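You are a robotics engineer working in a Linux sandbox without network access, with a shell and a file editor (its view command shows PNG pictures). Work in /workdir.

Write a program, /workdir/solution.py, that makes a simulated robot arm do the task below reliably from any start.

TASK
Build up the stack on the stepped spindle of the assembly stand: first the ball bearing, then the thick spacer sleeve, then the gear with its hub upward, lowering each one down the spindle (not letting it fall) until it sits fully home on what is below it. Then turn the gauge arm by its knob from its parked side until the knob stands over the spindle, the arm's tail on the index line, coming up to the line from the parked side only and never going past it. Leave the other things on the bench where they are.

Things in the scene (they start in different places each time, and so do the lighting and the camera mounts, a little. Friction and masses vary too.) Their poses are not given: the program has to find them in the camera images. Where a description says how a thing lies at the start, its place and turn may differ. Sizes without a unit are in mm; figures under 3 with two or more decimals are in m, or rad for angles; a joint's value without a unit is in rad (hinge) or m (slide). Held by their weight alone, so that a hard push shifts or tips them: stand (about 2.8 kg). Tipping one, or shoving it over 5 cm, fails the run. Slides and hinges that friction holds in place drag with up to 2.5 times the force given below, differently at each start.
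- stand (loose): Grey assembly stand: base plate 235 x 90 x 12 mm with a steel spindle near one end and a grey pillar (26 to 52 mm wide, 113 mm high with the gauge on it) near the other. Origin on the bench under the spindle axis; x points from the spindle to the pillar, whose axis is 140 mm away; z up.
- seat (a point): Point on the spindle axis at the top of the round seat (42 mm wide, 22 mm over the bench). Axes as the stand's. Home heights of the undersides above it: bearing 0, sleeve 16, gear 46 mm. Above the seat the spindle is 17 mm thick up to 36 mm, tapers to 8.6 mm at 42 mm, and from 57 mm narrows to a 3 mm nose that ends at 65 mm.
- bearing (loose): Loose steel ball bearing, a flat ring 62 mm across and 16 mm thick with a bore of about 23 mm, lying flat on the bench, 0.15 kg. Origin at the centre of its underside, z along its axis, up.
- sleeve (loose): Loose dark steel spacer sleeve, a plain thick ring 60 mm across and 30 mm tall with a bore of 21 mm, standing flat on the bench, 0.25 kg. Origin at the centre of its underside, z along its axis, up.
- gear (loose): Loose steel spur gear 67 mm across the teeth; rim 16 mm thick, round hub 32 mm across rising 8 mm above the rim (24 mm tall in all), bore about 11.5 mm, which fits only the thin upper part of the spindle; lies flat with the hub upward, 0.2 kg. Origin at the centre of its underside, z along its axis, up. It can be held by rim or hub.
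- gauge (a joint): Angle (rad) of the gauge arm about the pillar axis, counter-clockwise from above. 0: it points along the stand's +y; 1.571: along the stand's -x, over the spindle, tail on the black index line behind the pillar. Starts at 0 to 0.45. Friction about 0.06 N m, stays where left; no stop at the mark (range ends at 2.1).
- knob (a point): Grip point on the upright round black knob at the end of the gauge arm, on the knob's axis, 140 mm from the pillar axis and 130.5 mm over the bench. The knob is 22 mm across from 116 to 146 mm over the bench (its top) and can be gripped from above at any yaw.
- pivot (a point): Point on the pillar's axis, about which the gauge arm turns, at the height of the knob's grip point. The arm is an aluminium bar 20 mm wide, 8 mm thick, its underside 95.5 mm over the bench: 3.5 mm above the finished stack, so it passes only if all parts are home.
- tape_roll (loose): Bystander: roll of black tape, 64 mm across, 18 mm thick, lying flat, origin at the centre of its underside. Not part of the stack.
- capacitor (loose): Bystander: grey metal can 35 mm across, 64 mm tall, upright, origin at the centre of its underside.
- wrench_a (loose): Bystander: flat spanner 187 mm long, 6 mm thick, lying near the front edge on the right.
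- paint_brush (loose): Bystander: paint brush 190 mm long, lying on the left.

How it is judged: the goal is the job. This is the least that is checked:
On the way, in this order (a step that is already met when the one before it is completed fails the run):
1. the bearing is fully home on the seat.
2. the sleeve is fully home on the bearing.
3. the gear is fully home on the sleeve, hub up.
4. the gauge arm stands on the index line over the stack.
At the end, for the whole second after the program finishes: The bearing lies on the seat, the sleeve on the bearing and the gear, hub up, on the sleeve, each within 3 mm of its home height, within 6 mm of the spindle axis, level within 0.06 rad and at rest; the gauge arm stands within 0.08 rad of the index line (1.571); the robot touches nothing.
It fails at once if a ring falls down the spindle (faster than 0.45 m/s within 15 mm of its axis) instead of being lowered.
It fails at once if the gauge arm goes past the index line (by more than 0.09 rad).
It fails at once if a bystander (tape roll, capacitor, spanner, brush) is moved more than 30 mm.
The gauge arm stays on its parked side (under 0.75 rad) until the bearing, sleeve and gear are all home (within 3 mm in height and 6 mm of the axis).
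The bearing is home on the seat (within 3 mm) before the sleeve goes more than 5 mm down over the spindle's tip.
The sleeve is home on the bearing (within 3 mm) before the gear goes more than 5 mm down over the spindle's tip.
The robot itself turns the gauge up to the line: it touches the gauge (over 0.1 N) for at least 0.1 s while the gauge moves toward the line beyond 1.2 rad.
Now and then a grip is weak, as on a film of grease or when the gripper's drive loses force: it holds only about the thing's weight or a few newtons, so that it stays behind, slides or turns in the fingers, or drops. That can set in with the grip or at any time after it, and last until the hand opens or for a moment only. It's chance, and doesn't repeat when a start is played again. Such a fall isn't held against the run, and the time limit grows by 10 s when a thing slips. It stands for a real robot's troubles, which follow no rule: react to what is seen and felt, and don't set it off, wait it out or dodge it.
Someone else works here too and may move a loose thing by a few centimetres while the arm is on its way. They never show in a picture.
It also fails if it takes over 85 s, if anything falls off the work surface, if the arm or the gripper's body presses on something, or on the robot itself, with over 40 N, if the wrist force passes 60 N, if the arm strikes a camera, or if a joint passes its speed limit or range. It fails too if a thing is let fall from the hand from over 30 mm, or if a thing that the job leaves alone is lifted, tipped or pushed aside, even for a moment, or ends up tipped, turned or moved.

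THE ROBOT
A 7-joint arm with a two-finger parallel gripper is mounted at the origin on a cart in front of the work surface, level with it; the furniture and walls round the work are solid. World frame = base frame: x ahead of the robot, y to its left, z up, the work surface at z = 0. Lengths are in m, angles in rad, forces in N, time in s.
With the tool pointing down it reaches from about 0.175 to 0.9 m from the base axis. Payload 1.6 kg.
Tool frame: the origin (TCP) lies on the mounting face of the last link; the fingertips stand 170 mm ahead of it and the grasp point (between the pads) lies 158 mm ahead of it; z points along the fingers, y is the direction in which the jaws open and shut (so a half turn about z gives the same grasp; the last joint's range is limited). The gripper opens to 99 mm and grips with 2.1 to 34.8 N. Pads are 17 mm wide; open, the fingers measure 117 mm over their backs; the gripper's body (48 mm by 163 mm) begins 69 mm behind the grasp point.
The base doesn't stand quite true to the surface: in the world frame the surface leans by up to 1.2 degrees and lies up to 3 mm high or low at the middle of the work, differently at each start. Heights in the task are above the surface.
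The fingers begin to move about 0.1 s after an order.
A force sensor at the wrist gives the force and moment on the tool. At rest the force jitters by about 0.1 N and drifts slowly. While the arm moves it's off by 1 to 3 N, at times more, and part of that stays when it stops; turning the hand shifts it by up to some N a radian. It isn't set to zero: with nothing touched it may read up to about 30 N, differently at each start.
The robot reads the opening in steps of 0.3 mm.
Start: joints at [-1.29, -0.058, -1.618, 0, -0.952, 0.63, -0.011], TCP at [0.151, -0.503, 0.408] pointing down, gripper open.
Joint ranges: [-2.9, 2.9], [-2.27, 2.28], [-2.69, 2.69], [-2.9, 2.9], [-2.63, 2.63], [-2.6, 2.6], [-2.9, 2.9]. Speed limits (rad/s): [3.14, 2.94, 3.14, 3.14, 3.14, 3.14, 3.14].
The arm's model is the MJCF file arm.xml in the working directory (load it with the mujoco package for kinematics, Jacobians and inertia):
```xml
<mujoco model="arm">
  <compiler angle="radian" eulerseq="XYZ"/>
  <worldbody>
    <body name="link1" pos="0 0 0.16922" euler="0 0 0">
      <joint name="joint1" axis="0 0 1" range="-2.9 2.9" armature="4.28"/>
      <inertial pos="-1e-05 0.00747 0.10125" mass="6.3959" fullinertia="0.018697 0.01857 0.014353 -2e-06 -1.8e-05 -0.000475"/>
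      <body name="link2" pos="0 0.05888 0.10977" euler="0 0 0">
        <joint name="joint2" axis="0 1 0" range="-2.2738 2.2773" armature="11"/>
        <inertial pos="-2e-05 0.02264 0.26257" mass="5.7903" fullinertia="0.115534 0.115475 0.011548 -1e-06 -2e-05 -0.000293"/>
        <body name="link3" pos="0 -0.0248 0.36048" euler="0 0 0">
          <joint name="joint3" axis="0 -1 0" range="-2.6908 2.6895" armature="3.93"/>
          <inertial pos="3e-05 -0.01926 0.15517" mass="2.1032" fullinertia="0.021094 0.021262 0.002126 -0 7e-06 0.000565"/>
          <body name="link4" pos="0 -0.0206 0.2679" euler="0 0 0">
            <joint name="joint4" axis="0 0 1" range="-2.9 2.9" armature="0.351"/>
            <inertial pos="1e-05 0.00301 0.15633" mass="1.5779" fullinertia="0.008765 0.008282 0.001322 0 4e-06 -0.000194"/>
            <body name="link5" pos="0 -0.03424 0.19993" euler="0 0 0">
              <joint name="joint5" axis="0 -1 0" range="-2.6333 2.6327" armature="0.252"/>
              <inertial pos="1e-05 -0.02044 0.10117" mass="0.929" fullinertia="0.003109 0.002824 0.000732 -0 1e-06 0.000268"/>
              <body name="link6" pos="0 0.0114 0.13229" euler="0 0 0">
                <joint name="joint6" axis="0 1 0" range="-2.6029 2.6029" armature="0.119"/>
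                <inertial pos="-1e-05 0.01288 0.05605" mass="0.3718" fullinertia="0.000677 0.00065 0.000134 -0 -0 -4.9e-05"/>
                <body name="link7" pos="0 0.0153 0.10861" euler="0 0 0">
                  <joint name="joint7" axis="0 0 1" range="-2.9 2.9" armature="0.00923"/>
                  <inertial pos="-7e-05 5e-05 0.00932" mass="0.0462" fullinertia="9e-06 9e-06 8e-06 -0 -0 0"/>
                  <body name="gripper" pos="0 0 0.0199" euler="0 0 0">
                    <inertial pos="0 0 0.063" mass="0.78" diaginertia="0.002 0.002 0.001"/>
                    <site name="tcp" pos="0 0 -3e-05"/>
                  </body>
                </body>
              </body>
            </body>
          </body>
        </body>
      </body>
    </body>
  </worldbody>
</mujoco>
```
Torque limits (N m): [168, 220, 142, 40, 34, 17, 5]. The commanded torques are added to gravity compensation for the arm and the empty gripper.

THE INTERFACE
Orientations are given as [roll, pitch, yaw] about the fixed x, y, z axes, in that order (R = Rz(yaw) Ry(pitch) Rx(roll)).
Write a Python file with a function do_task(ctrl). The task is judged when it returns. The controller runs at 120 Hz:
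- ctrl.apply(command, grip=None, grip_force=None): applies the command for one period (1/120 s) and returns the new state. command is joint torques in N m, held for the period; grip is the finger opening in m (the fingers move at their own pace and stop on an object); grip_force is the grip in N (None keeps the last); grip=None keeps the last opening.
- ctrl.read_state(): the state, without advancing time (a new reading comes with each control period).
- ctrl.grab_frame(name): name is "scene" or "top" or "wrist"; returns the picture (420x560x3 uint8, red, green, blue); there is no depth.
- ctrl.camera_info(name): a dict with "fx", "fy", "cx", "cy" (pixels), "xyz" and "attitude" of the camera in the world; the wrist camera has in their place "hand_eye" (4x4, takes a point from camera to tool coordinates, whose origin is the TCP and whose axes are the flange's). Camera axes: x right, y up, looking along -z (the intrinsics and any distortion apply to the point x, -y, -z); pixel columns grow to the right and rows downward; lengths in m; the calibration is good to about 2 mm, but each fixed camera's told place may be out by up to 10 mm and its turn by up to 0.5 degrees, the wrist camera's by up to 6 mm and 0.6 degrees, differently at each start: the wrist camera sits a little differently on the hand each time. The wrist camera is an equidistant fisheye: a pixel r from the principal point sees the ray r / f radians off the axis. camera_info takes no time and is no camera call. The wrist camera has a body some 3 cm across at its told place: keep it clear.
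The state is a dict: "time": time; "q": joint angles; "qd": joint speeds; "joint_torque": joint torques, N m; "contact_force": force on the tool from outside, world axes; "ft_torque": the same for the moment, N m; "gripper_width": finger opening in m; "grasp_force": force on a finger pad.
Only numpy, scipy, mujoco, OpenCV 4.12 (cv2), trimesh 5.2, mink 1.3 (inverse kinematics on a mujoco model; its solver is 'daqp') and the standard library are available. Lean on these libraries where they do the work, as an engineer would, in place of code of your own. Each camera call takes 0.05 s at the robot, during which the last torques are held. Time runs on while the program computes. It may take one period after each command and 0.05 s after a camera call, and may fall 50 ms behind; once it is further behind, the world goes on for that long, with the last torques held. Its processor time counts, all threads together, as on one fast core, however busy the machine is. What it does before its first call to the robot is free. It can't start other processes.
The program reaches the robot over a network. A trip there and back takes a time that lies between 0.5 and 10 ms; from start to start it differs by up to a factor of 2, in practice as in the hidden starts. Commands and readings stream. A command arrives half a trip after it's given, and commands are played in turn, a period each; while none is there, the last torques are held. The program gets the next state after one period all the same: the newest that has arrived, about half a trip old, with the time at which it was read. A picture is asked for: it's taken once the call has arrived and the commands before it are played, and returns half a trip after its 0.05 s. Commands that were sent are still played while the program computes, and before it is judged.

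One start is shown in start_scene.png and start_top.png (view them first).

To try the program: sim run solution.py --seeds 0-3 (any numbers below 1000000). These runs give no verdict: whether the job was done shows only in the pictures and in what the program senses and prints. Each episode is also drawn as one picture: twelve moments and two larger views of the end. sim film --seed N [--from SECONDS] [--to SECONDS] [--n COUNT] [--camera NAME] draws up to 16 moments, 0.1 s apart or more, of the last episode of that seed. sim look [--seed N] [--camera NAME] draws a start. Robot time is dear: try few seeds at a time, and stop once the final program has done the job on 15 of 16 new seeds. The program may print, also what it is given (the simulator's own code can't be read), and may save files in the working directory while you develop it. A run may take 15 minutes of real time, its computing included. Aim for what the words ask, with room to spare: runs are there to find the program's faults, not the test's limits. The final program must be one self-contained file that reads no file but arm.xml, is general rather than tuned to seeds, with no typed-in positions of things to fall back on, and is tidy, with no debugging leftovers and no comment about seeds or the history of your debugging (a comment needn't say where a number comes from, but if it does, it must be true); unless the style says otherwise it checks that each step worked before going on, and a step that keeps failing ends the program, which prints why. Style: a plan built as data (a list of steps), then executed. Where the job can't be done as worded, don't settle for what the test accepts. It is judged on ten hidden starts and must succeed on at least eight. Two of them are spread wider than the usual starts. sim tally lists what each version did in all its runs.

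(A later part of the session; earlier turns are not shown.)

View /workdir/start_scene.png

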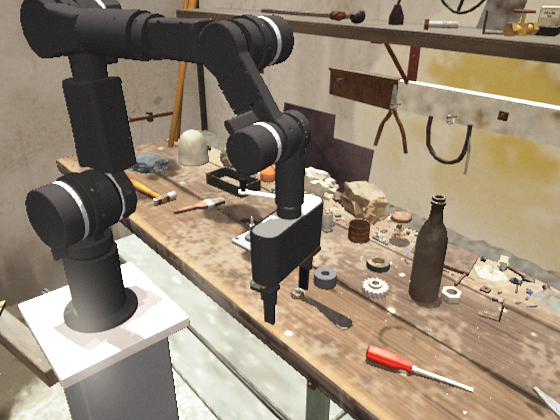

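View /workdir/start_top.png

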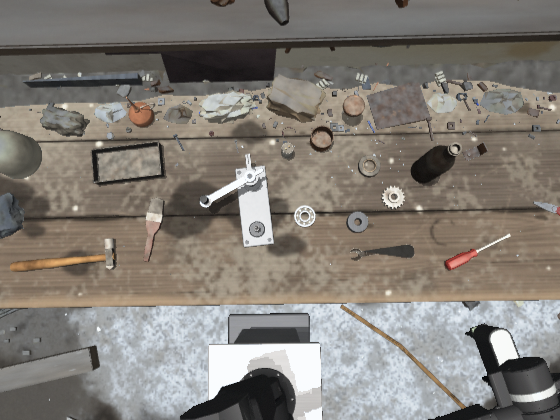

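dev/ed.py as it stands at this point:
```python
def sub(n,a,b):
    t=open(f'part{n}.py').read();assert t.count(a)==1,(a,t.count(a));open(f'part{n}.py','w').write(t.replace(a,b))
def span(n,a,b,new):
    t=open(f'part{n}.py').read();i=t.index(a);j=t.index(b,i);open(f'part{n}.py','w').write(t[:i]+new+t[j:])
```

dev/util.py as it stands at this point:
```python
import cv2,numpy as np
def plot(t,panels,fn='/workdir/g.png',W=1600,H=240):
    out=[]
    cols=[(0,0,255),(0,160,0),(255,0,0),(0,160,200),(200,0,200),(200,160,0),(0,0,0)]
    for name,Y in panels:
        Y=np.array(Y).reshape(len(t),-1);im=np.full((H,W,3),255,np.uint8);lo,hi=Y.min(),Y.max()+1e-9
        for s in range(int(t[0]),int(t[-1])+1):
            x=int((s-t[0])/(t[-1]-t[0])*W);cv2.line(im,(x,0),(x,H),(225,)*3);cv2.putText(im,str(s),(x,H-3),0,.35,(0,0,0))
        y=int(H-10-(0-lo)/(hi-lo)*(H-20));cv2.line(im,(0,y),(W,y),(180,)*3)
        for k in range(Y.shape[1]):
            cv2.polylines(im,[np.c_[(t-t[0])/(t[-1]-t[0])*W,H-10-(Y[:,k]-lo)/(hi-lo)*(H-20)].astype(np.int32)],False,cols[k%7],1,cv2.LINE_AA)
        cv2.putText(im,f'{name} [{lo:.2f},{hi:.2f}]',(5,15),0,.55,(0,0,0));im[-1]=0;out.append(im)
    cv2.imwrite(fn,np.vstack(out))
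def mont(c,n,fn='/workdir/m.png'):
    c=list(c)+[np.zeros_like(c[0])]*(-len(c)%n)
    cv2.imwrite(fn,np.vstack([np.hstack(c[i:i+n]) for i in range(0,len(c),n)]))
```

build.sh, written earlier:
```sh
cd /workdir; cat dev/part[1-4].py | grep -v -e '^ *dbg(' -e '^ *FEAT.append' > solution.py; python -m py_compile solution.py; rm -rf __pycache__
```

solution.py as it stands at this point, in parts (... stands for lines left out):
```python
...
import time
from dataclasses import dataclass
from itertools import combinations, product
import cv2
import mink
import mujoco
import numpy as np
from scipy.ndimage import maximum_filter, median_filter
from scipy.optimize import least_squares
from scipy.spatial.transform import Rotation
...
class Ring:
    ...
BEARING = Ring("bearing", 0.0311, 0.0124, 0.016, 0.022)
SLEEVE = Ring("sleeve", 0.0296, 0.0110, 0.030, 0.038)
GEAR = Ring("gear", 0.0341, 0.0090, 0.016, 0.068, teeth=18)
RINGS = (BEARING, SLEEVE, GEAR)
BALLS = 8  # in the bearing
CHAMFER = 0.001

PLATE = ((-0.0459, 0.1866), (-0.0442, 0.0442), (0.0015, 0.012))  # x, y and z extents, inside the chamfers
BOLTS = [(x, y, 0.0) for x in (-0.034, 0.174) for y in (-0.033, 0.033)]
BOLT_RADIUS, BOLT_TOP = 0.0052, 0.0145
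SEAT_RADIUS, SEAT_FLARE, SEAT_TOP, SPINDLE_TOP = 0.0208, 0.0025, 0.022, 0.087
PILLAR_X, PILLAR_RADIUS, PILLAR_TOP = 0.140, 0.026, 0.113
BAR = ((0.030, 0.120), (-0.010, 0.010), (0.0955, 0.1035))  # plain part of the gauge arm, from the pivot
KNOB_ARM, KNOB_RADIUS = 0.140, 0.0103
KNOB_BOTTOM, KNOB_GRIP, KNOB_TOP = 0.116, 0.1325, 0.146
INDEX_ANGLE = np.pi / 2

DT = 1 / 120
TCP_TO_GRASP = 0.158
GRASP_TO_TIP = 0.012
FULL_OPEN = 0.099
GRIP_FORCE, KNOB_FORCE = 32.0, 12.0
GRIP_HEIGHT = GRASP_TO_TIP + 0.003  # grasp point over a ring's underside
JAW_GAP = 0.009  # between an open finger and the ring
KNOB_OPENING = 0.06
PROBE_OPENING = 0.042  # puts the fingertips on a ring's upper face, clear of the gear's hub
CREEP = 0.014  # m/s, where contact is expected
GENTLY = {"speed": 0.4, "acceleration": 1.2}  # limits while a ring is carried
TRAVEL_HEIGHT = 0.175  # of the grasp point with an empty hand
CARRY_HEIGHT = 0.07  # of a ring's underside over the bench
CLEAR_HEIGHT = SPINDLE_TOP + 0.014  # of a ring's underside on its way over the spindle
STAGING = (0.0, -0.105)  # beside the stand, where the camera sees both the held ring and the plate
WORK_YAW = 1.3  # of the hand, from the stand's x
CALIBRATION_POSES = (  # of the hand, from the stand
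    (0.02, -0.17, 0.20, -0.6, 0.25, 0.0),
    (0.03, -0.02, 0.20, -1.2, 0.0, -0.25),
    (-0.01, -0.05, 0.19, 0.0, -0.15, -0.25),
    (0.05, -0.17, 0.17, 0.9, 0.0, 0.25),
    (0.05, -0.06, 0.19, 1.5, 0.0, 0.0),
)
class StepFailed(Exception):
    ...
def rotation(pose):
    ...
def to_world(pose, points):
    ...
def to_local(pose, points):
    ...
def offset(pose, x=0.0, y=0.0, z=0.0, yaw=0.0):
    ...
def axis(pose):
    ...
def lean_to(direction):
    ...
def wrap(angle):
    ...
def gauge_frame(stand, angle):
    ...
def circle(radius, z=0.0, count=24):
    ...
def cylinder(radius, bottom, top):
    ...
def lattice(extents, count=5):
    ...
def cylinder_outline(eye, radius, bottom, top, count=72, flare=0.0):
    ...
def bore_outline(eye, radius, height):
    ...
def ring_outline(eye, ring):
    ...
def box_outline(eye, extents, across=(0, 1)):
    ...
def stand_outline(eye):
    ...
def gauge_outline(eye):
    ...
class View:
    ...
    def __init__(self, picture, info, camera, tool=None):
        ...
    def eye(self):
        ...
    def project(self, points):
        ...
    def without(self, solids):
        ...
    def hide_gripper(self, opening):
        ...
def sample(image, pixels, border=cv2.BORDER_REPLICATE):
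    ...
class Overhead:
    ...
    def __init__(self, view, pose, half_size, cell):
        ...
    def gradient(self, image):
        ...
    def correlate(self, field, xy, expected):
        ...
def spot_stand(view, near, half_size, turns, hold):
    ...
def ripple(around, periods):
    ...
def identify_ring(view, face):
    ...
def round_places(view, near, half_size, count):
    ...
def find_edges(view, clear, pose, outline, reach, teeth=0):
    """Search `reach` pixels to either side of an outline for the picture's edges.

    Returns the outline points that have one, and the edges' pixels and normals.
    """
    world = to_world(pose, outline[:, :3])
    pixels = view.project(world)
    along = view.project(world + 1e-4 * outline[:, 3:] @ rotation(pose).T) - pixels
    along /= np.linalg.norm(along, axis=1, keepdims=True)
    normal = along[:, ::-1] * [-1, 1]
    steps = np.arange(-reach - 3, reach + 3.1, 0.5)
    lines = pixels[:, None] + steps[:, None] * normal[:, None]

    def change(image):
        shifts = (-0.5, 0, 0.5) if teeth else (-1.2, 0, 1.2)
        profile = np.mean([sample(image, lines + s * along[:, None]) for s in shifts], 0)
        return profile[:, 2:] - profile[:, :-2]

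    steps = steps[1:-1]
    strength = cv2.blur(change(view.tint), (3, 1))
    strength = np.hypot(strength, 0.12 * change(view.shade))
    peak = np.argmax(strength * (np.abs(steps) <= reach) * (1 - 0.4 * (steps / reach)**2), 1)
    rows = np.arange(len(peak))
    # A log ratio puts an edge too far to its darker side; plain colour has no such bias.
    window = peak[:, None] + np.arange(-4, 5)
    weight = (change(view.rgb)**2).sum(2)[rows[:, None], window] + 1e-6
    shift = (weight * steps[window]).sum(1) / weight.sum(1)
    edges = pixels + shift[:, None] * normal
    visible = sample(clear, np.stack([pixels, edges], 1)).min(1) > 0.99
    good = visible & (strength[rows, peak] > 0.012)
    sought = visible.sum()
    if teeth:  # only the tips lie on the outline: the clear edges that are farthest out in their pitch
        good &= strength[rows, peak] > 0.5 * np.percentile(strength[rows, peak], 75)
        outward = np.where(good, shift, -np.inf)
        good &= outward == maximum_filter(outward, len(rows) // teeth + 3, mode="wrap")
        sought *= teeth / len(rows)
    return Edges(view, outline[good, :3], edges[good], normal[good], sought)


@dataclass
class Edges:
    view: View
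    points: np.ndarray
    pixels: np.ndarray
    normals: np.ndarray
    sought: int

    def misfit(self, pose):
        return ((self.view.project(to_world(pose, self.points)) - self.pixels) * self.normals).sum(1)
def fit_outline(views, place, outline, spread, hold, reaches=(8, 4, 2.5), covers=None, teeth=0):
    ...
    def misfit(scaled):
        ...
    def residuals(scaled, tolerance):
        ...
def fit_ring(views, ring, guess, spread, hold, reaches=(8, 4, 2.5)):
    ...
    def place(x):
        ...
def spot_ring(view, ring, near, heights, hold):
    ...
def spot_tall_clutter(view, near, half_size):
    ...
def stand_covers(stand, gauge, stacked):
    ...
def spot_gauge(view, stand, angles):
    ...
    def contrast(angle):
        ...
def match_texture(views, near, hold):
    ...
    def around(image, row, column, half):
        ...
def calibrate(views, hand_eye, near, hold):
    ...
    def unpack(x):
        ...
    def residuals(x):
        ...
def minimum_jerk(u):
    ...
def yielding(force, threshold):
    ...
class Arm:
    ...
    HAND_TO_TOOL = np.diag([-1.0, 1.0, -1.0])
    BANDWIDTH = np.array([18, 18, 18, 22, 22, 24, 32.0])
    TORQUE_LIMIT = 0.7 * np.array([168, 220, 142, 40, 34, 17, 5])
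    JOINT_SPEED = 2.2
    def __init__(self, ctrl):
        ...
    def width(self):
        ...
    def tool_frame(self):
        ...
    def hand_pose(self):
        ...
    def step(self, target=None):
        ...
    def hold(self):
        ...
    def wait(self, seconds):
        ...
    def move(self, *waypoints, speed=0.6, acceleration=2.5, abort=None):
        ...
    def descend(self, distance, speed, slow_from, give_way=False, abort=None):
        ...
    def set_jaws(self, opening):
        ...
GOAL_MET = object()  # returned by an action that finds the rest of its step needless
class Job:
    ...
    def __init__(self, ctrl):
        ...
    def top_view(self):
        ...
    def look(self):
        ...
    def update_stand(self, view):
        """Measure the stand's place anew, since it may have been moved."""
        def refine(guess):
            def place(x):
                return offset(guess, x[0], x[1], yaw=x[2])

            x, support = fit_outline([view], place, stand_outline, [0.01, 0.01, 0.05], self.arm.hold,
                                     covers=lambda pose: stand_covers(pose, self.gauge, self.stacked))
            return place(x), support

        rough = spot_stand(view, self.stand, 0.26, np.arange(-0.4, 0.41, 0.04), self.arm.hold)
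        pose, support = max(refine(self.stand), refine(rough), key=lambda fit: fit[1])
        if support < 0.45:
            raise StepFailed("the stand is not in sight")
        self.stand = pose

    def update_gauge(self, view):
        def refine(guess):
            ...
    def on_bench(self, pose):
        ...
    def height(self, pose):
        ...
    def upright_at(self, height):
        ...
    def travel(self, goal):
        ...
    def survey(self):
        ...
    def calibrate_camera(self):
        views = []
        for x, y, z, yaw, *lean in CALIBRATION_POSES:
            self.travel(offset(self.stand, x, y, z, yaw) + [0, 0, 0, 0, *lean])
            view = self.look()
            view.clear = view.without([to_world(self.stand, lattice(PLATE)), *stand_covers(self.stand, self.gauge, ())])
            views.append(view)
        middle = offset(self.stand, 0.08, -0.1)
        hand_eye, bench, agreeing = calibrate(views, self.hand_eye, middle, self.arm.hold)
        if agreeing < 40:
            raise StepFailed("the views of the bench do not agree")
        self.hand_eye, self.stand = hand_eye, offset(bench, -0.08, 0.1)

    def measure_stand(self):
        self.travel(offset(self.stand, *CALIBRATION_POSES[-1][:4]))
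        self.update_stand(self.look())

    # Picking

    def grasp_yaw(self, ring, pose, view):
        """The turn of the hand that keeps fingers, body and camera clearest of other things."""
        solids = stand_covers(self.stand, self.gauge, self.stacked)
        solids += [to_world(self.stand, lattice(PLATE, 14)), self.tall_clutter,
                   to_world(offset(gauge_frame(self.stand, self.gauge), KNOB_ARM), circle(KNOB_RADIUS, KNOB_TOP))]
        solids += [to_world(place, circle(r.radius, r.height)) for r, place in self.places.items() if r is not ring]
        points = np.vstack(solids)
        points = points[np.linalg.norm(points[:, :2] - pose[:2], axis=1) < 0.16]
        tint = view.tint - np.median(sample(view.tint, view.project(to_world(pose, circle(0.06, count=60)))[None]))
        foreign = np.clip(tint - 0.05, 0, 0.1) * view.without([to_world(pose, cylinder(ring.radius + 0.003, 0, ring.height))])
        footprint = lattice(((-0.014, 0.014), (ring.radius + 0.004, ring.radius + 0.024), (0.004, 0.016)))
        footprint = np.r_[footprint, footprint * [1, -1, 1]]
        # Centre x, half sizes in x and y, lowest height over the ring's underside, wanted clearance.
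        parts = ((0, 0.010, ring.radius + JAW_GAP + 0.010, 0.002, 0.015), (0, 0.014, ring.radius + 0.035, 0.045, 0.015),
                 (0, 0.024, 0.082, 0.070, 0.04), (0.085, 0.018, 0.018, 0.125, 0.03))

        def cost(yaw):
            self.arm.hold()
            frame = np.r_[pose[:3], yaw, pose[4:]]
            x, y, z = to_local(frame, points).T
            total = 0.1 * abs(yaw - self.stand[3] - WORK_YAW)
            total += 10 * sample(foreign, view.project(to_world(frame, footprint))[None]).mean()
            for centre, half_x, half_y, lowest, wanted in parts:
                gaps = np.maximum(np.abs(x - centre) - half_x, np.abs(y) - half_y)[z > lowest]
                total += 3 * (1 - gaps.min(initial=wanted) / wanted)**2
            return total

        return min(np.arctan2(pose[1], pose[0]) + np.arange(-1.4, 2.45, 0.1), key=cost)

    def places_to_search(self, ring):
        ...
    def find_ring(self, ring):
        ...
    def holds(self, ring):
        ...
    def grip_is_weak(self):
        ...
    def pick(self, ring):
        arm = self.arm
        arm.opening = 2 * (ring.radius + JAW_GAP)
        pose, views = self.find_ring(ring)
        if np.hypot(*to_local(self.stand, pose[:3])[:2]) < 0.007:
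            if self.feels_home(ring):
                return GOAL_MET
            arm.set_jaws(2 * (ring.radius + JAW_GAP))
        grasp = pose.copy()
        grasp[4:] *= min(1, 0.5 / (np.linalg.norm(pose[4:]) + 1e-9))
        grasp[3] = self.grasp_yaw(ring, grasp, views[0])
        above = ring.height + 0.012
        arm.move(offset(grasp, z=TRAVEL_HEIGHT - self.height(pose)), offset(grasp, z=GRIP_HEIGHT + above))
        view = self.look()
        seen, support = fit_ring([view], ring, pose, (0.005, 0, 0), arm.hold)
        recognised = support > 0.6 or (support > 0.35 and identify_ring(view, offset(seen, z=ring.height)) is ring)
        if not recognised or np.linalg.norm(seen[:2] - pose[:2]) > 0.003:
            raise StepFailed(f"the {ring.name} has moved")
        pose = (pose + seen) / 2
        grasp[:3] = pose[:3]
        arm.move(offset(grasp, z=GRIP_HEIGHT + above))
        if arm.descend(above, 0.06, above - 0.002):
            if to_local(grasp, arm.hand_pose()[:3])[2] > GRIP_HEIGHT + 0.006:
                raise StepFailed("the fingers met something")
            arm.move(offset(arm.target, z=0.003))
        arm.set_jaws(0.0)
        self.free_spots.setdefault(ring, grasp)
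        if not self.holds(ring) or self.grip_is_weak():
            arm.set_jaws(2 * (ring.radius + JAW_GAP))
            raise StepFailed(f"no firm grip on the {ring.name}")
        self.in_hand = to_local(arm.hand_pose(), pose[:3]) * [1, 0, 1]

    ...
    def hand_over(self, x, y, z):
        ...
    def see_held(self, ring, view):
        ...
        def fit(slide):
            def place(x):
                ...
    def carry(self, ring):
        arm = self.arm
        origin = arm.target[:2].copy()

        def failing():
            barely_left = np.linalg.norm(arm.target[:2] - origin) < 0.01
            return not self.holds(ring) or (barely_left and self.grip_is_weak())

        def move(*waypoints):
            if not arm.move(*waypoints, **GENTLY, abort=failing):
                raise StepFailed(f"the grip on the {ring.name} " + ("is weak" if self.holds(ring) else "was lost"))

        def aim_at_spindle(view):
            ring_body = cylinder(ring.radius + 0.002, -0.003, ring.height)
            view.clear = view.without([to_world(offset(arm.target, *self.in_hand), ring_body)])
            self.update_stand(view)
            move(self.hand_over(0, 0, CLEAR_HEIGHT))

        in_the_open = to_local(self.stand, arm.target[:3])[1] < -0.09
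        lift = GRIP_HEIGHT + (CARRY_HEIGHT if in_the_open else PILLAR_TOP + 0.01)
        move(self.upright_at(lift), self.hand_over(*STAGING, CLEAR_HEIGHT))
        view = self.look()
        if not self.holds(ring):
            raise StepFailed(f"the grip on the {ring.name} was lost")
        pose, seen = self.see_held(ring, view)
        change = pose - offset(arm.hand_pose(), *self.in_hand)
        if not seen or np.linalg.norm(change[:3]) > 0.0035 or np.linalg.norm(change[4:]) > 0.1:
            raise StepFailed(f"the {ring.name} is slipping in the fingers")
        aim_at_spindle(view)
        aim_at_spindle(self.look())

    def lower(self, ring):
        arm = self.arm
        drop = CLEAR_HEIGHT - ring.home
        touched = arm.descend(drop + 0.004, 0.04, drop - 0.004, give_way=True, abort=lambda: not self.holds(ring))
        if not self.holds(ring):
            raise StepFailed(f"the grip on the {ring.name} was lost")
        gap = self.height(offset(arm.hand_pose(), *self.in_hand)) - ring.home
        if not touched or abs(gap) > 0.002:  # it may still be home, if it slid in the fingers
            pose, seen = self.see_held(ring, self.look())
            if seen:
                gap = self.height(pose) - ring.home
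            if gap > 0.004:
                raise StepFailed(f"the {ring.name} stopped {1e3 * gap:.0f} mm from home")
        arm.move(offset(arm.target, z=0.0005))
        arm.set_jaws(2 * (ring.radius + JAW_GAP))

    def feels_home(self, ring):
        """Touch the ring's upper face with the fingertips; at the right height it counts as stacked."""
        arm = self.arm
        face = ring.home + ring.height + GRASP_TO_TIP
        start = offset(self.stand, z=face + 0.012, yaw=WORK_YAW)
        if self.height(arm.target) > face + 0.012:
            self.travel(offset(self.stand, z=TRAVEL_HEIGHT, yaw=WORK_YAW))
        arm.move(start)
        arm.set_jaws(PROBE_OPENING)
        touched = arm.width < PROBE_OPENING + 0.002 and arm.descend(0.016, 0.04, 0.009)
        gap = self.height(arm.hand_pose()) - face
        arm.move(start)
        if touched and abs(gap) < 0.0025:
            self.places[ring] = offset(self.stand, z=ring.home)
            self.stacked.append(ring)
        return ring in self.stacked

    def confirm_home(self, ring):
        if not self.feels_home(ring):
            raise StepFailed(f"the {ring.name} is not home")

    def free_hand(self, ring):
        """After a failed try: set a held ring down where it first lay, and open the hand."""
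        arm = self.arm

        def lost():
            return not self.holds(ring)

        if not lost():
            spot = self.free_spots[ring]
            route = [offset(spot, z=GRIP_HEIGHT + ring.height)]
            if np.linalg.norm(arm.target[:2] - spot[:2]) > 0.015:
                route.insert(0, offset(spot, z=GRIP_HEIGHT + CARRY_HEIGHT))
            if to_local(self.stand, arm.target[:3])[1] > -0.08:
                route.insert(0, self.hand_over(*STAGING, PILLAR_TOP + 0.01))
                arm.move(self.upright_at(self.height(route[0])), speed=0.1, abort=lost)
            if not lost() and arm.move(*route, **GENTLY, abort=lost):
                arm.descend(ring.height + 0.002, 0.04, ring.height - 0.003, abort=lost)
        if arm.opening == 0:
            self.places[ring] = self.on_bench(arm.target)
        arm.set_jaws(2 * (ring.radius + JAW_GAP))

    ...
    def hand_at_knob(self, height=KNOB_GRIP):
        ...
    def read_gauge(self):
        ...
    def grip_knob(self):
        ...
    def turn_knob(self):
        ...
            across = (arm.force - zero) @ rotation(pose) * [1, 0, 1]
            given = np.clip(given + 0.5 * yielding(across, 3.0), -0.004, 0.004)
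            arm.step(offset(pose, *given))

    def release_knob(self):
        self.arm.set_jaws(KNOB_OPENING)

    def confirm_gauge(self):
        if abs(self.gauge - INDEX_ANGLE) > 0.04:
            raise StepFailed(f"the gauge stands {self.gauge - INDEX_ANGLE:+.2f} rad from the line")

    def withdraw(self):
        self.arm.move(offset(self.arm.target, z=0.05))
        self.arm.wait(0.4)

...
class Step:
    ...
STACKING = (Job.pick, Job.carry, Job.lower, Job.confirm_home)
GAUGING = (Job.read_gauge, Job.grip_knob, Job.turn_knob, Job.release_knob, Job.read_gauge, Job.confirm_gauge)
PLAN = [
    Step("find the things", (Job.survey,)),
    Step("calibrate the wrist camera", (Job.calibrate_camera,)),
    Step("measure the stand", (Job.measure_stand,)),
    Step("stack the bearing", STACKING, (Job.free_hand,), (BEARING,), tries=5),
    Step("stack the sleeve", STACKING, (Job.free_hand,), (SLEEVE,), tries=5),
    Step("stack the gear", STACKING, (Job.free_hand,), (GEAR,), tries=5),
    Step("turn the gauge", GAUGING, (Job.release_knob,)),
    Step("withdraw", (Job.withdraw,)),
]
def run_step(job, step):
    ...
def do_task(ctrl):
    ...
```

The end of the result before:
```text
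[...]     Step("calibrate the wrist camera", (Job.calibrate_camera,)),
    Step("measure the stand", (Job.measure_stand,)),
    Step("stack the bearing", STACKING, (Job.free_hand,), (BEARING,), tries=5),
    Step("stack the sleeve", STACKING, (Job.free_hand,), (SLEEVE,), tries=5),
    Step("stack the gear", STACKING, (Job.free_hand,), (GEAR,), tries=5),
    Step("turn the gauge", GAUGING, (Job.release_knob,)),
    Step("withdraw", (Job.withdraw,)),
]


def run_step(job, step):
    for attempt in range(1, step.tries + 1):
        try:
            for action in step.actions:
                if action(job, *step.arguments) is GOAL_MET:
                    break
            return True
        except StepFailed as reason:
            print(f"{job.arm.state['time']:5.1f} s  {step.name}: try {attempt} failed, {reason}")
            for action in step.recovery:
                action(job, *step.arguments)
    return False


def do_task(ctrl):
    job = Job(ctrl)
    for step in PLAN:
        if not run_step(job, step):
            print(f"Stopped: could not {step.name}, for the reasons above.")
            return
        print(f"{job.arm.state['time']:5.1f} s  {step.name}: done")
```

```bash
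cd /workdir/dev; python - <<'E'
from ed import *
span(4,"        pose, support = max(refine(self.stand)","        if support < 0.45",'''        unmoved = refine(self.stand)
        moved = max((refine(offset(rough, x)) for x in (-0.007, 0, 0.007)), key=lambda fit: fit[1])
        pose, support = moved if moved[1] > unmoved[1] + 0.03 else unmoved
''')
sub(4,'''        view = self.look()
        self.update_stand(view)
        self.update_gauge(view)
        arm.move(self.hand_at_knob(KNOB_GRIP + above))
''','''        self.update_stand(self.look())
        if np.linalg.norm((self.hand_at_knob(KNOB_GRIP + above) - arm.target)[:2]) > 0.003:
            raise StepFailed("the stand has moved")
''')
span(4,"        foreign = np.clip","        footprint = lattice",'''        around_ring = view.without([to_world(pose, cylinder(ring.radius + 0.003, 0, ring.height))])
        foreign = np.clip(tint - 0.05, 0, 0.1) * around_ring  # anything that is not wood
''')
sub(4,"            if gap > 0.004:","            if gap > 0.004 or (seen and not touched and gap < -0.003):")
span(4,"        def lost():","            spot = self.free",'''        zero = arm.force[2]

        def lost():
            """The ring has gone, or is stuck so fast that the stand would come up with it."""
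            return not self.holds(ring) or arm.force[2] - zero < -20

        if not lost():
''')
sub(4,"        arm = self.arm\n\n        zero = arm.force[2]","        arm = self.arm\n        zero = arm.force[2]")
sub(1,"KNOB_ARM, KNOB_RADIUS = 0.140, 0.0103\n","KNOB_ARM = 0.140\nKNOB_RADIUS = 0.0103  # as it shows in pictures\n")
sub(4,'''    def confirm_gauge(self):
        if''','''    def confirm_gauge(self):
        print(f"         gauge seen {self.gauge - INDEX_ANGLE:+.3f} rad from the line")
        if''')
sub(4,'f"the gauge stands {self.gauge - INDEX_ANGLE:+.2f} rad from the line"','"the gauge is off the line"')
sub(4,"            self.places[ring] = offset(self.stand, z=ring.home)",'''            print(f"         {ring.name} felt {1e3 * gap:+.1f} mm from home")
            self.places[ring] = offset(self.stand, z=ring.home)''')
sub(2,"    sought: int\n","    sought: float  # how many edges should have been in sight\n")
sub(2,"class Edges:\n",'class Edges:\n    """Points of an outline, each with the pixel and normal of the edge found for it."""\n')
sub(2,'''for the picture's edges.

    Returns the outline points that have one, and the edges' pixels and normals.
    """''','''for the picture's edges."""''')
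E
python t12.py | grep -v "near id"; bash build.sh; cd ..; sim run solution.py --seeds 100-107 | grep -v ': done'
```

```text
[ 0.4211 -0.0422  0.0032 -0.2421  0.0107 -0.0184] [0.1  0.12 0.01 0.01 1.   0.85]
[ 0.4202 -0.0437  0.0001 -0.2421 -0.0044 -0.0005] [ 0.09 -0.29  0.01  0.    1.    1.05]
near accepted 1 gear 0.039 0.40449438202247195 None
stand 3 27 [0.13 0.14 0.17] 3 0.038 9
stand 3 27 [0.13 0.14 0.17] 3 0.015 0.0175
stand 3 27 [0.13 0.14 0.17] 3 0.028 9
3 171 1 176
seed 100: ran (52.5 s, 0.11 s of it while the program computed)
  peaks (forces smoothed over 0.04 s; joint_speed as a share of its limit): {'wrist_N': 6.48, 'joint_speed': 0.72}
  printed:
             bearing felt -0.3 mm from home
             sleeve felt -0.3 mm from home
             gear felt -0.3 mm from home
             gauge seen -0.012 rad from the line
seed 101: ran (47.98 s, 0.19 s of it while the program computed)
  peaks (forces smoothed over 0.04 s; joint_speed as a share of its limit): {'wrist_N': 5.46, 'joint_speed': 0.71}
  printed:
             bearing felt -0.6 mm from home
             sleeve felt -0.6 mm from home
             gear felt -0.6 mm from home
             gauge seen -0.013 rad from the line
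seed 102: ran (51.23 s, 0.28 s of it while the program computed)
  peaks (forces smoothed over 0.04 s; joint_speed as a share of its limit): {'wrist_N': 5.61, 'joint_speed': 0.71}; upsets: ['bearing was moved 26 mm at 8.7 s']
  printed:
             bearing felt -0.4 mm from home
             sleeve felt -0.4 mm from home
             gear felt -0.4 mm from home
             gauge seen -0.012 rad from the line
seed 103: ran (52.71 s, 0.23 s of it while the program computed)
  peaks (forces smoothed over 0.04 s; joint_speed as a share of its limit): {'wrist_N': 5.69, 'joint_speed': 0.71}; upsets: ['bearing was moved 18 mm at 1.2 s']
  printed:
             bearing felt -0.3 mm from home
             sleeve felt -0.3 mm from home
             gear felt -0.3 mm from home
             gauge seen -0.010 rad from the line
seed 104: ran (49.39 s, 0.19 s of it while the program computed)
  peaks (forces smoothed over 0.04 s; joint_speed as a share of its limit): {'wrist_N': 5.59, 'joint_speed': 0.71}
  printed:
             bearing felt -0.0 mm from home
             sleeve felt -0.0 mm from home
             gear felt -0.0 mm from home
             gauge seen -0.012 rad from the line
seed 105: ran (50.93 s, 0.06 s of it while the program computed)
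  peaks (forces smoothed over 0.04 s; joint_speed as a share of its limit): {'wrist_N': 5.93, 'joint_speed': 0.71}; upsets: ['bearing was moved 29 mm at 1.7 s']
  printed:
             bearing felt -0.4 mm from home
             sleeve felt -0.4 mm from home
             gear felt -0.4 mm from home
             gauge seen -0.009 rad from the line
seed 106: ran (50.3 s, 0.1 s of it while the program computed)
  peaks (forces smoothed over 0.04 s; joint_speed as a share of its limit): {'wrist_N': 5.47, 'joint_speed': 0.71}
  printed:
             bearing felt -0.2 mm from home
             sleeve felt -0.1 mm from home
             gear felt -0.1 mm from home
             gauge seen -0.011 rad from the line
seed 107: ran (48.53 s, 0.07 s of it while the program computed)
  peaks (forces smoothed over 0.04 s; joint_speed as a share of its limit): {'wrist_N': 5.65, 'joint_speed': 0.71}
  printed:
             bearing felt -0.0 mm from home
             sleeve felt -0.0 mm from home
             gear felt -0.0 mm from home
             gauge seen -0.010 rad from the line
seed 100 drawn, picture: /workdir/pics/film_71_100.png
seed 101 drawn, picture: /workdir/pics/film_71_101.png
seed 102 drawn, picture: /workdir/pics/film_71_102.png
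seed 103 drawn, picture: /workdir/pics/film_71_103.png
seed 104 drawn, picture: /workdir/pics/film_71_104.png
seed 105 drawn, picture: /workdir/pics/film_71_105.png
seed 106 drawn, picture: /workdir/pics/film_71_106.png
seed 107 drawn, picture: /workdir/pics/film_71_107.png
8 run
```

```bash
cd /workdir; sim run solution.py --seeds 108-115 > dev/final2.log; grep -v -e ': done' -e drawn dev/final2.log; sim tally | tail -20; cd dev; python - <<'E'
import glob,cv2
from util import *
c=[];d=[]
for s in range(100,116):
    im=cv2.imread(sorted(glob.glob(f'/workdir/pics/film_*_{s}.png'))[-1]);a=cv2.convertScaleAbs(im[675:1000,160:460],alpha=1.4);cv2.putText(a,str(s),(5,20),0,.7,(0,255,255),2);c.append(a)
    d.append(cv2.convertScaleAbs(im[780:1040,680:1160],alpha=1.5))
mont(c,6);mont(d,4,'/workdir/m2.png')
E
```

View /workdir/m.png

View /workdir/m2.png

```text
seed 108: ran (74.46 s, 0.17 s of it while the program computed)
  peaks (forces smoothed over 0.04 s; joint_speed as a share of its limit): {'wrist_N': 6.03, 'joint_speed': 0.71}; upsets: ['bearing was moved 27 mm at 8.8 s']
  printed:
             bearing felt -0.2 mm from home
             sleeve felt -0.1 mm from home
     37.4 s  stack the gear: try 1 failed, the gear is slipping in the fingers
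     47.8 s  stack the gear: try 2 failed, the gear is slipping in the fingers
             gear felt -0.2 mm from home
             gauge seen -0.008 rad from the line
seed 109: ran (52.4 s, 0.11 s of it while the program computed)
  peaks (forces smoothed over 0.04 s; joint_speed as a share of its limit): {'wrist_N': 5.75, 'joint_speed': 0.71}
  printed:
             bearing felt -0.4 mm from home
             sleeve felt -0.3 mm from home
             gear felt -0.3 mm from home
             gauge seen -0.012 rad from the line
seed 110: ran (49.26 s, 0.11 s of it while the program computed)
  peaks (forces smoothed over 0.04 s; joint_speed as a share of its limit): {'wrist_N': 6.43, 'joint_speed': 0.71}
  printed:
             bearing felt -0.2 mm from home
             sleeve felt -0.2 mm from home
             gear felt -0.2 mm from home
             gauge seen -0.010 rad from the line
seed 111: ran (48.06 s, 0.26 s of it while the program computed)
  peaks (forces smoothed over 0.04 s; joint_speed as a share of its limit): {'wrist_N': 5.87, 'joint_speed': 0.71}
  printed:
             bearing felt -0.1 mm from home
             sleeve felt -0.1 mm from home
             gear felt -0.1 mm from home
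             gauge seen -0.009 rad from the line
seed 112: ran (51.03 s, 0.1 s of it while the program computed)
  peaks (forces smoothed over 0.04 s; joint_speed as a share of its limit): {'wrist_N': 6.11, 'joint_speed': 0.71}
  printed:
             bearing felt -0.1 mm from home
             sleeve felt -0.1 mm from home
             gear felt -0.1 mm from home
             gauge seen -0.012 rad from the line
seed 113: ran (52.11 s, 0.18 s of it while the program computed)
  peaks (forces smoothed over 0.04 s; joint_speed as a share of its limit): {'wrist_N': 6.02, 'joint_speed': 0.71}
  printed:
             bearing felt -0.2 mm from home
             sleeve felt -0.2 mm from home
             gear felt -0.2 mm from home
             gauge seen -0.009 rad from the line
seed 114: ran (51.13 s, 0.22 s of it while the program computed)
  peaks (forces smoothed over 0.04 s; joint_speed as a share of its limit): {'wrist_N': 6.16, 'joint_speed': 0.71}
  printed:
             bearing felt -0.2 mm from home
             sleeve felt -0.2 mm from home
             gear felt -0.2 mm from home
             gauge seen -0.013 rad from the line
seed 115: ran (52.28 s, 0.25 s of it while the program computed)
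  peaks (forces smoothed over 0.04 s; joint_speed as a share of its limit): {'wrist_N': 6.2, 'joint_speed': 0.71}
  printed:
             bearing felt -0.2 mm from home
             sleeve felt -0.2 mm from home
             gear felt -0.2 mm from home
             gauge seen -0.008 rad from the line
8 run
version 1, dev/p0.py: 1 runs, on seeds 0; peak wrist force 0 N, highest fall 0 mm, largest shift of a thing to be left alone 0 mm
version 2, dev/p1.py: 24 runs, on seeds 0-23; peak wrist force 0 N, highest fall 0 mm, largest shift of a thing to be left alone 0 mm
version 3, dev/p1.py: 24 runs, on seeds 0-23; peak wrist force 0 N, highest fall 0 mm, largest shift of a thing to be left alone 0 mm
version 4, dev/p2.py: 1 runs, on seeds 0; peak wrist force 3 N, highest fall 0 mm, largest shift of a thing to be left alone 0 mm
version 5, dev/run.py: 1 runs, on seeds 0; peak wrist force 56 N, highest fall 0 mm, largest shift of a thing to be left alone 0 mm
version 6, dev/run.py: 4 runs, on seeds 0-3; peak wrist force 7 N, highest fall 0 mm, largest shift of a thing to be left alone 0 mm
version 7, dev/run.py: 4 runs, on seeds 9-12; peak wrist force 7 N, highest fall 0 mm, largest shift of a thing to be left alone 0 mm
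version 8, dev/run.py: 4 runs, on seeds 0-3; peak wrist force 6 N, highest fall 51 mm, largest shift of a thing to be left alone 0 mm
version 9, solution.py as it stands: 16 runs, on seeds 100-115; peak wrist force 6 N, highest fall 2 mm, largest shift of a thing to be left alone 0 mm
```

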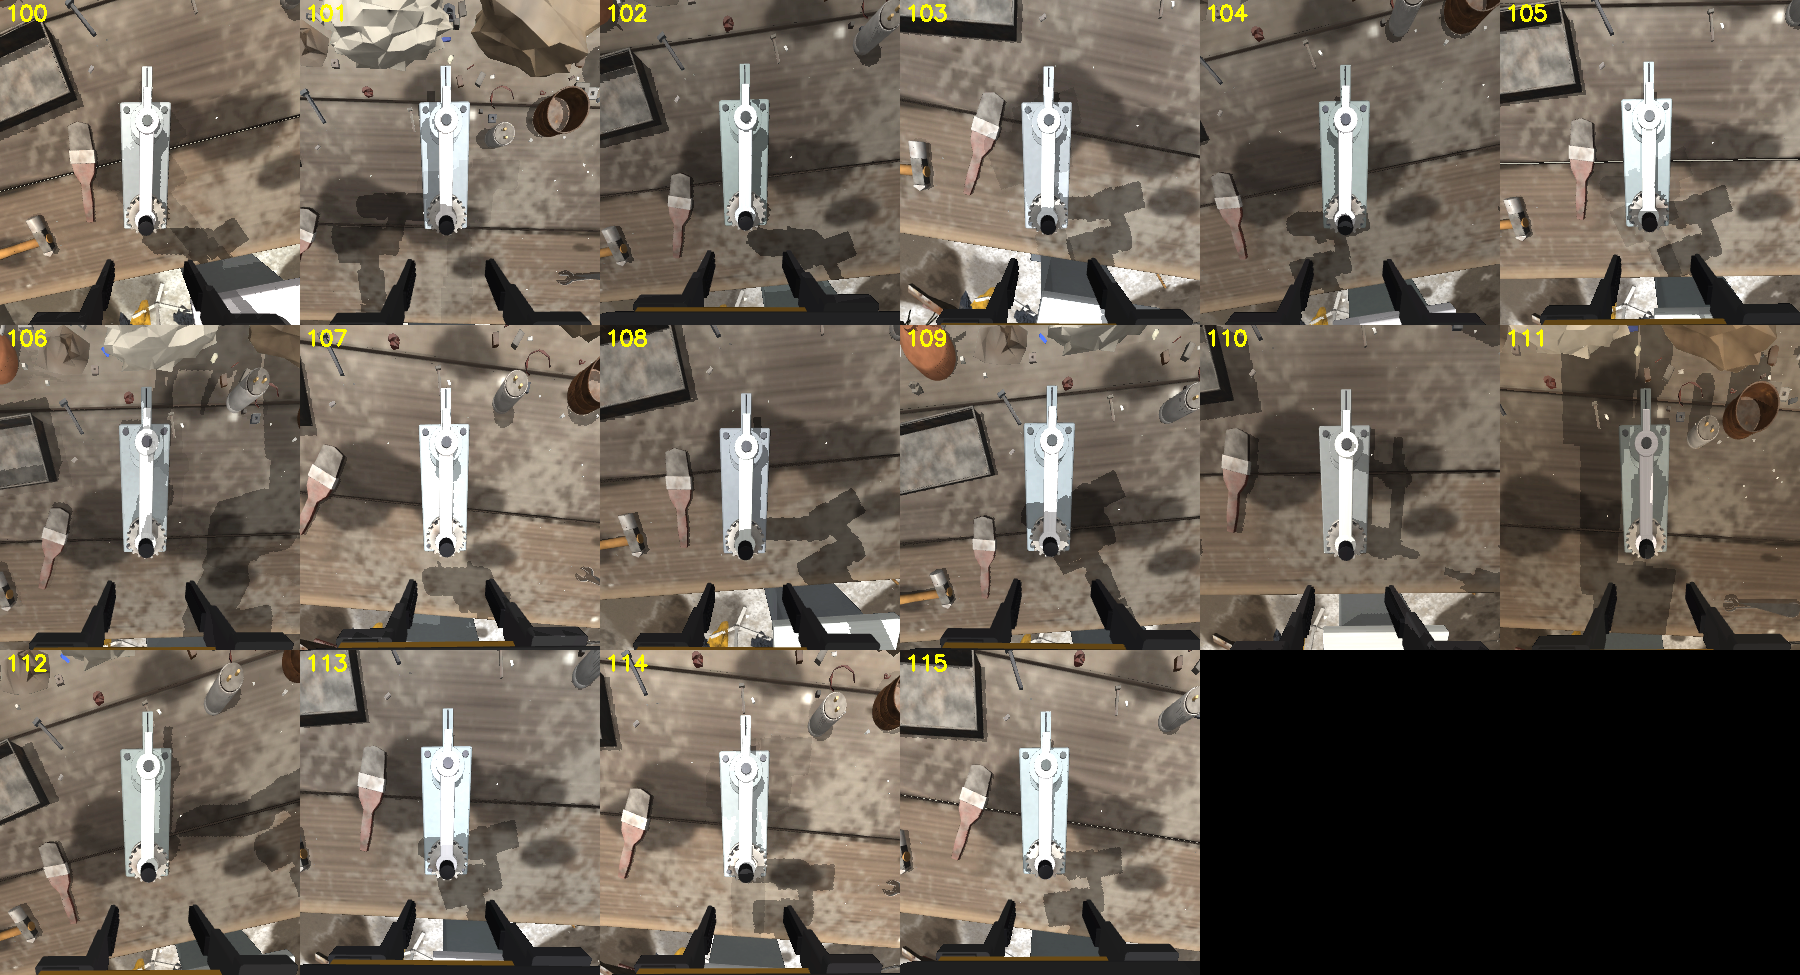

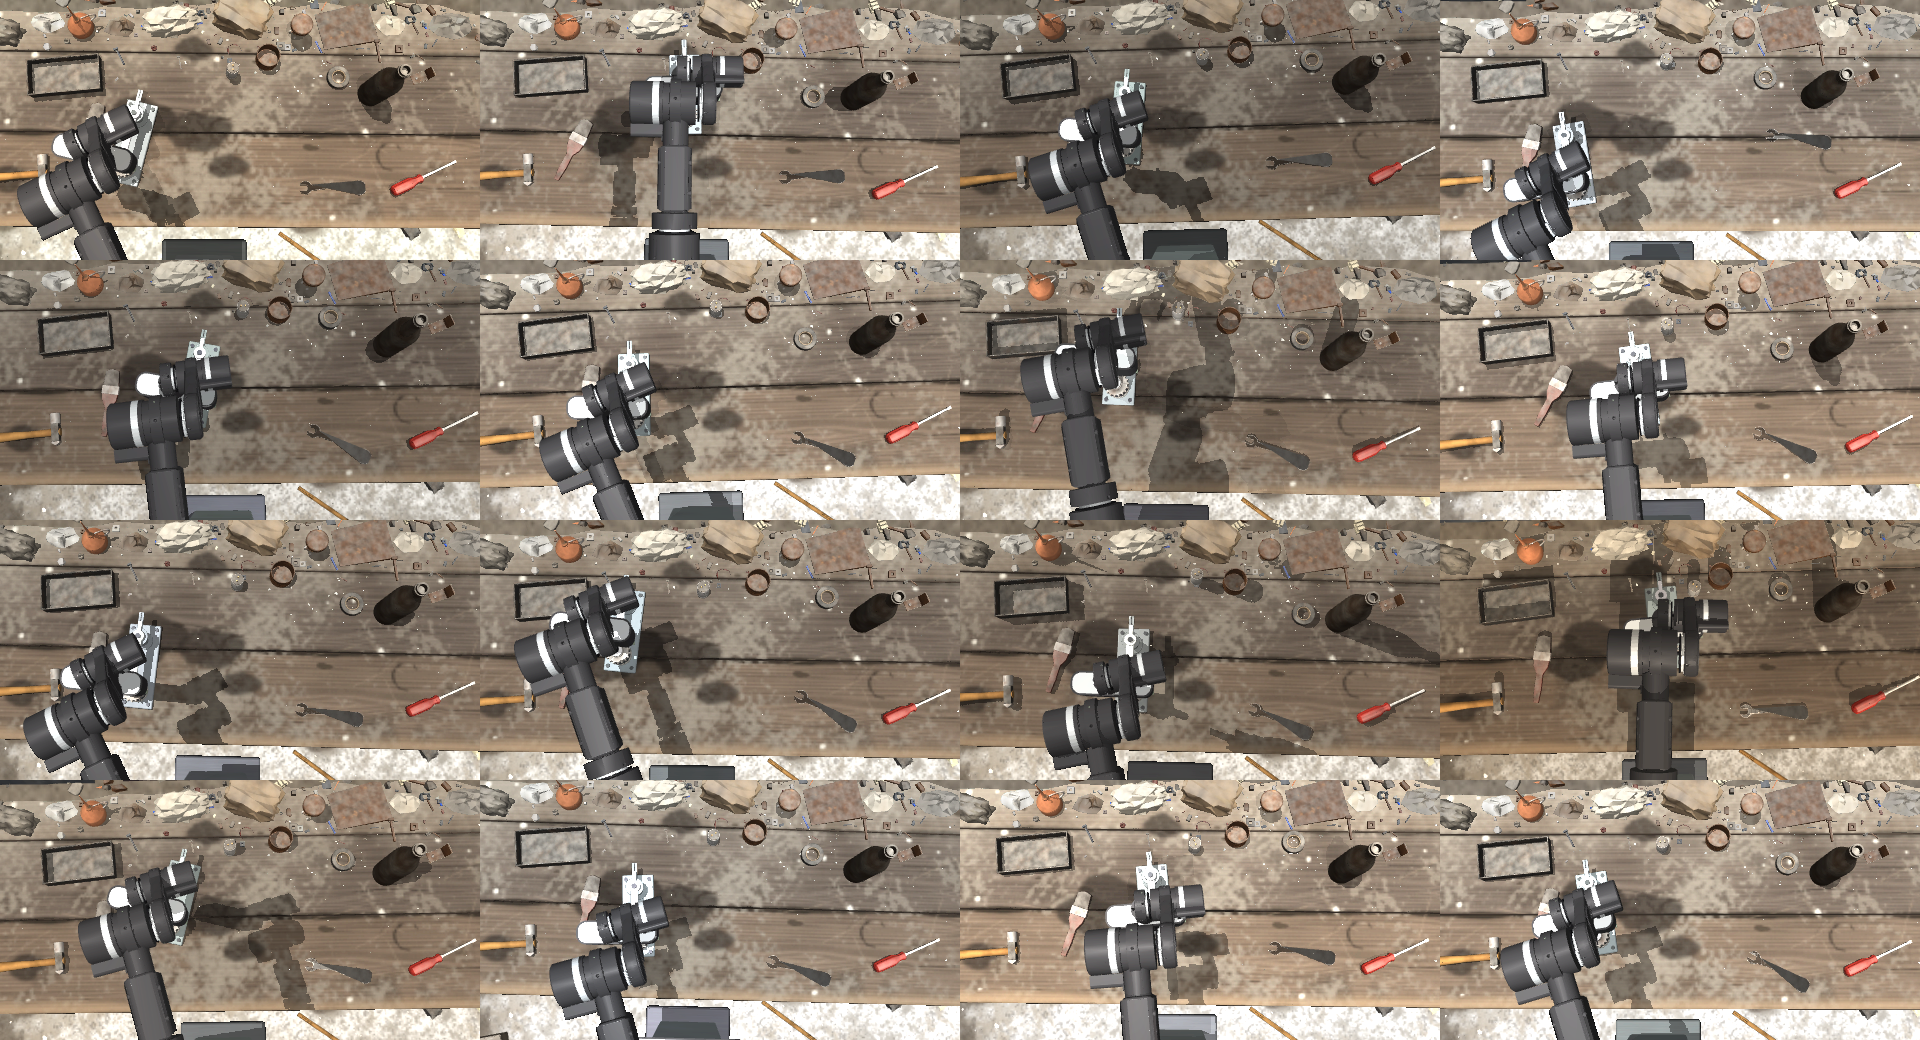

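```bash
cd /workdir; p=$(sim film --seed 108 --from 33.4 --to 37.4 --n 9 --camera wrist | awk '{print $2}'); cp $p m.png; grep -n -i -e dbg -e FEAT -e seed -e pickle -e 'open(' solution.py; wc -l solution.py; sim tally | tail -1
```

View /workdir/m.png

```text
1109 solution.py
version 9, solution.py as it stands: 16 runs, on seeds 100-115; peak wrist force 6 N, highest fall 2 mm, largest shift of a thing to be left alone 0 mm
```

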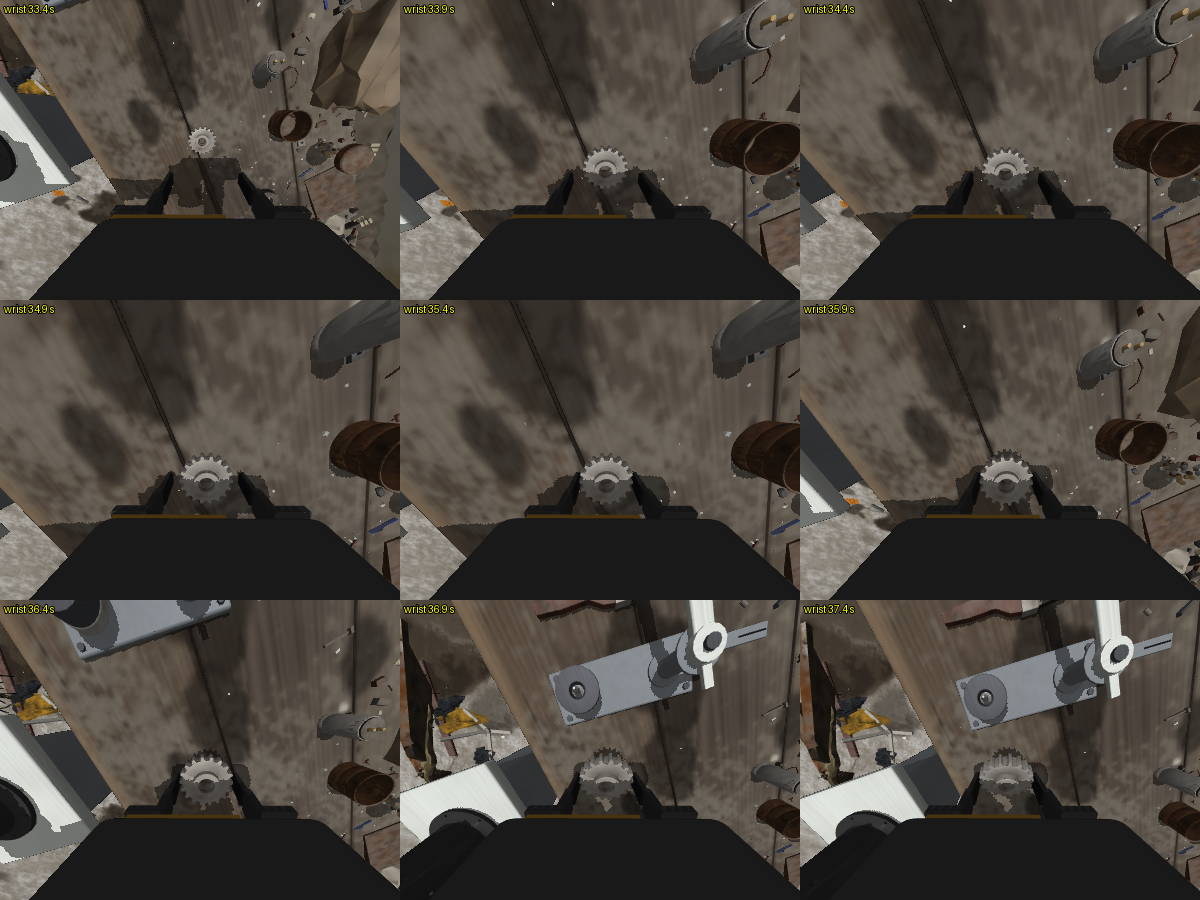

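```bash
cd /workdir; p=$(sim film --seed 108 --from 44.6 --to 47.8 --n 9 --camera wrist | awk '{print $2}'); cp $p m.png
```

View /workdir/m.png

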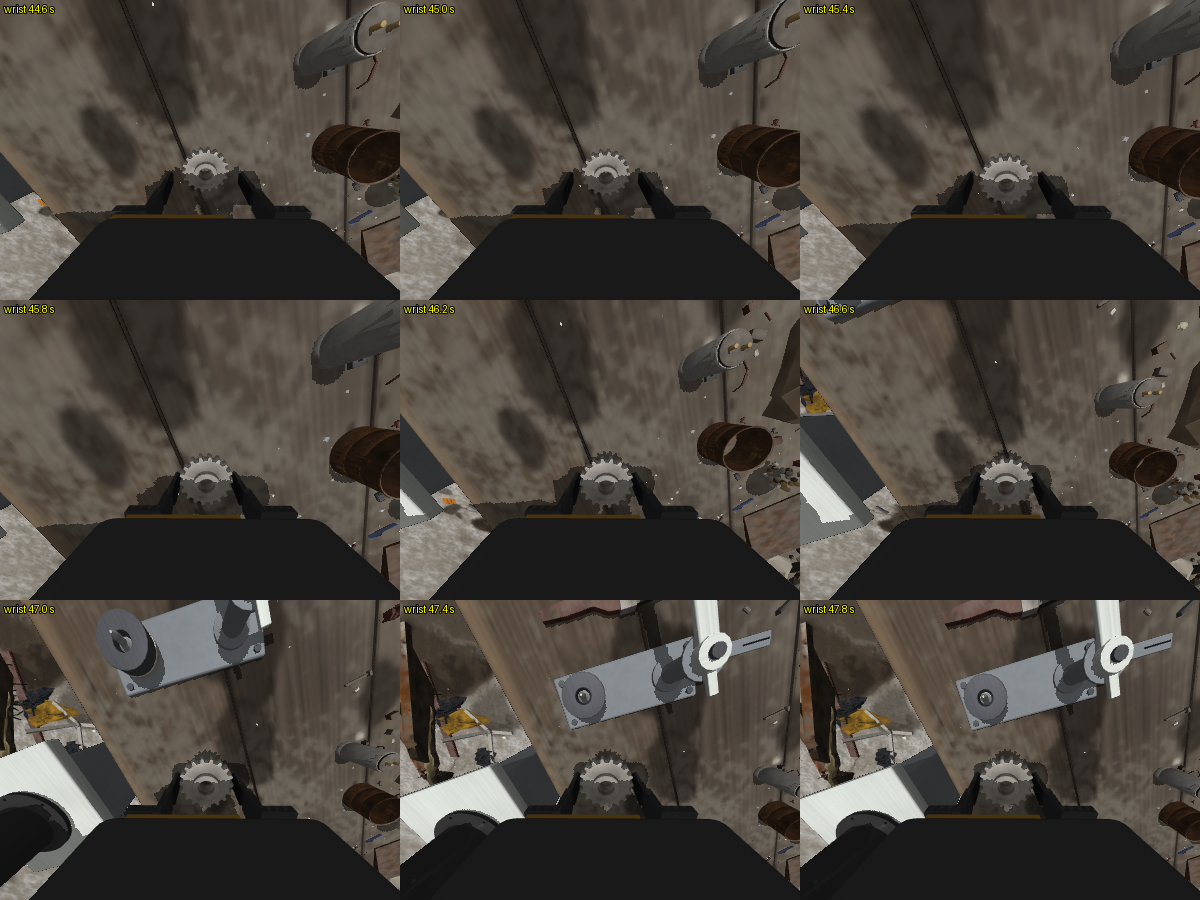

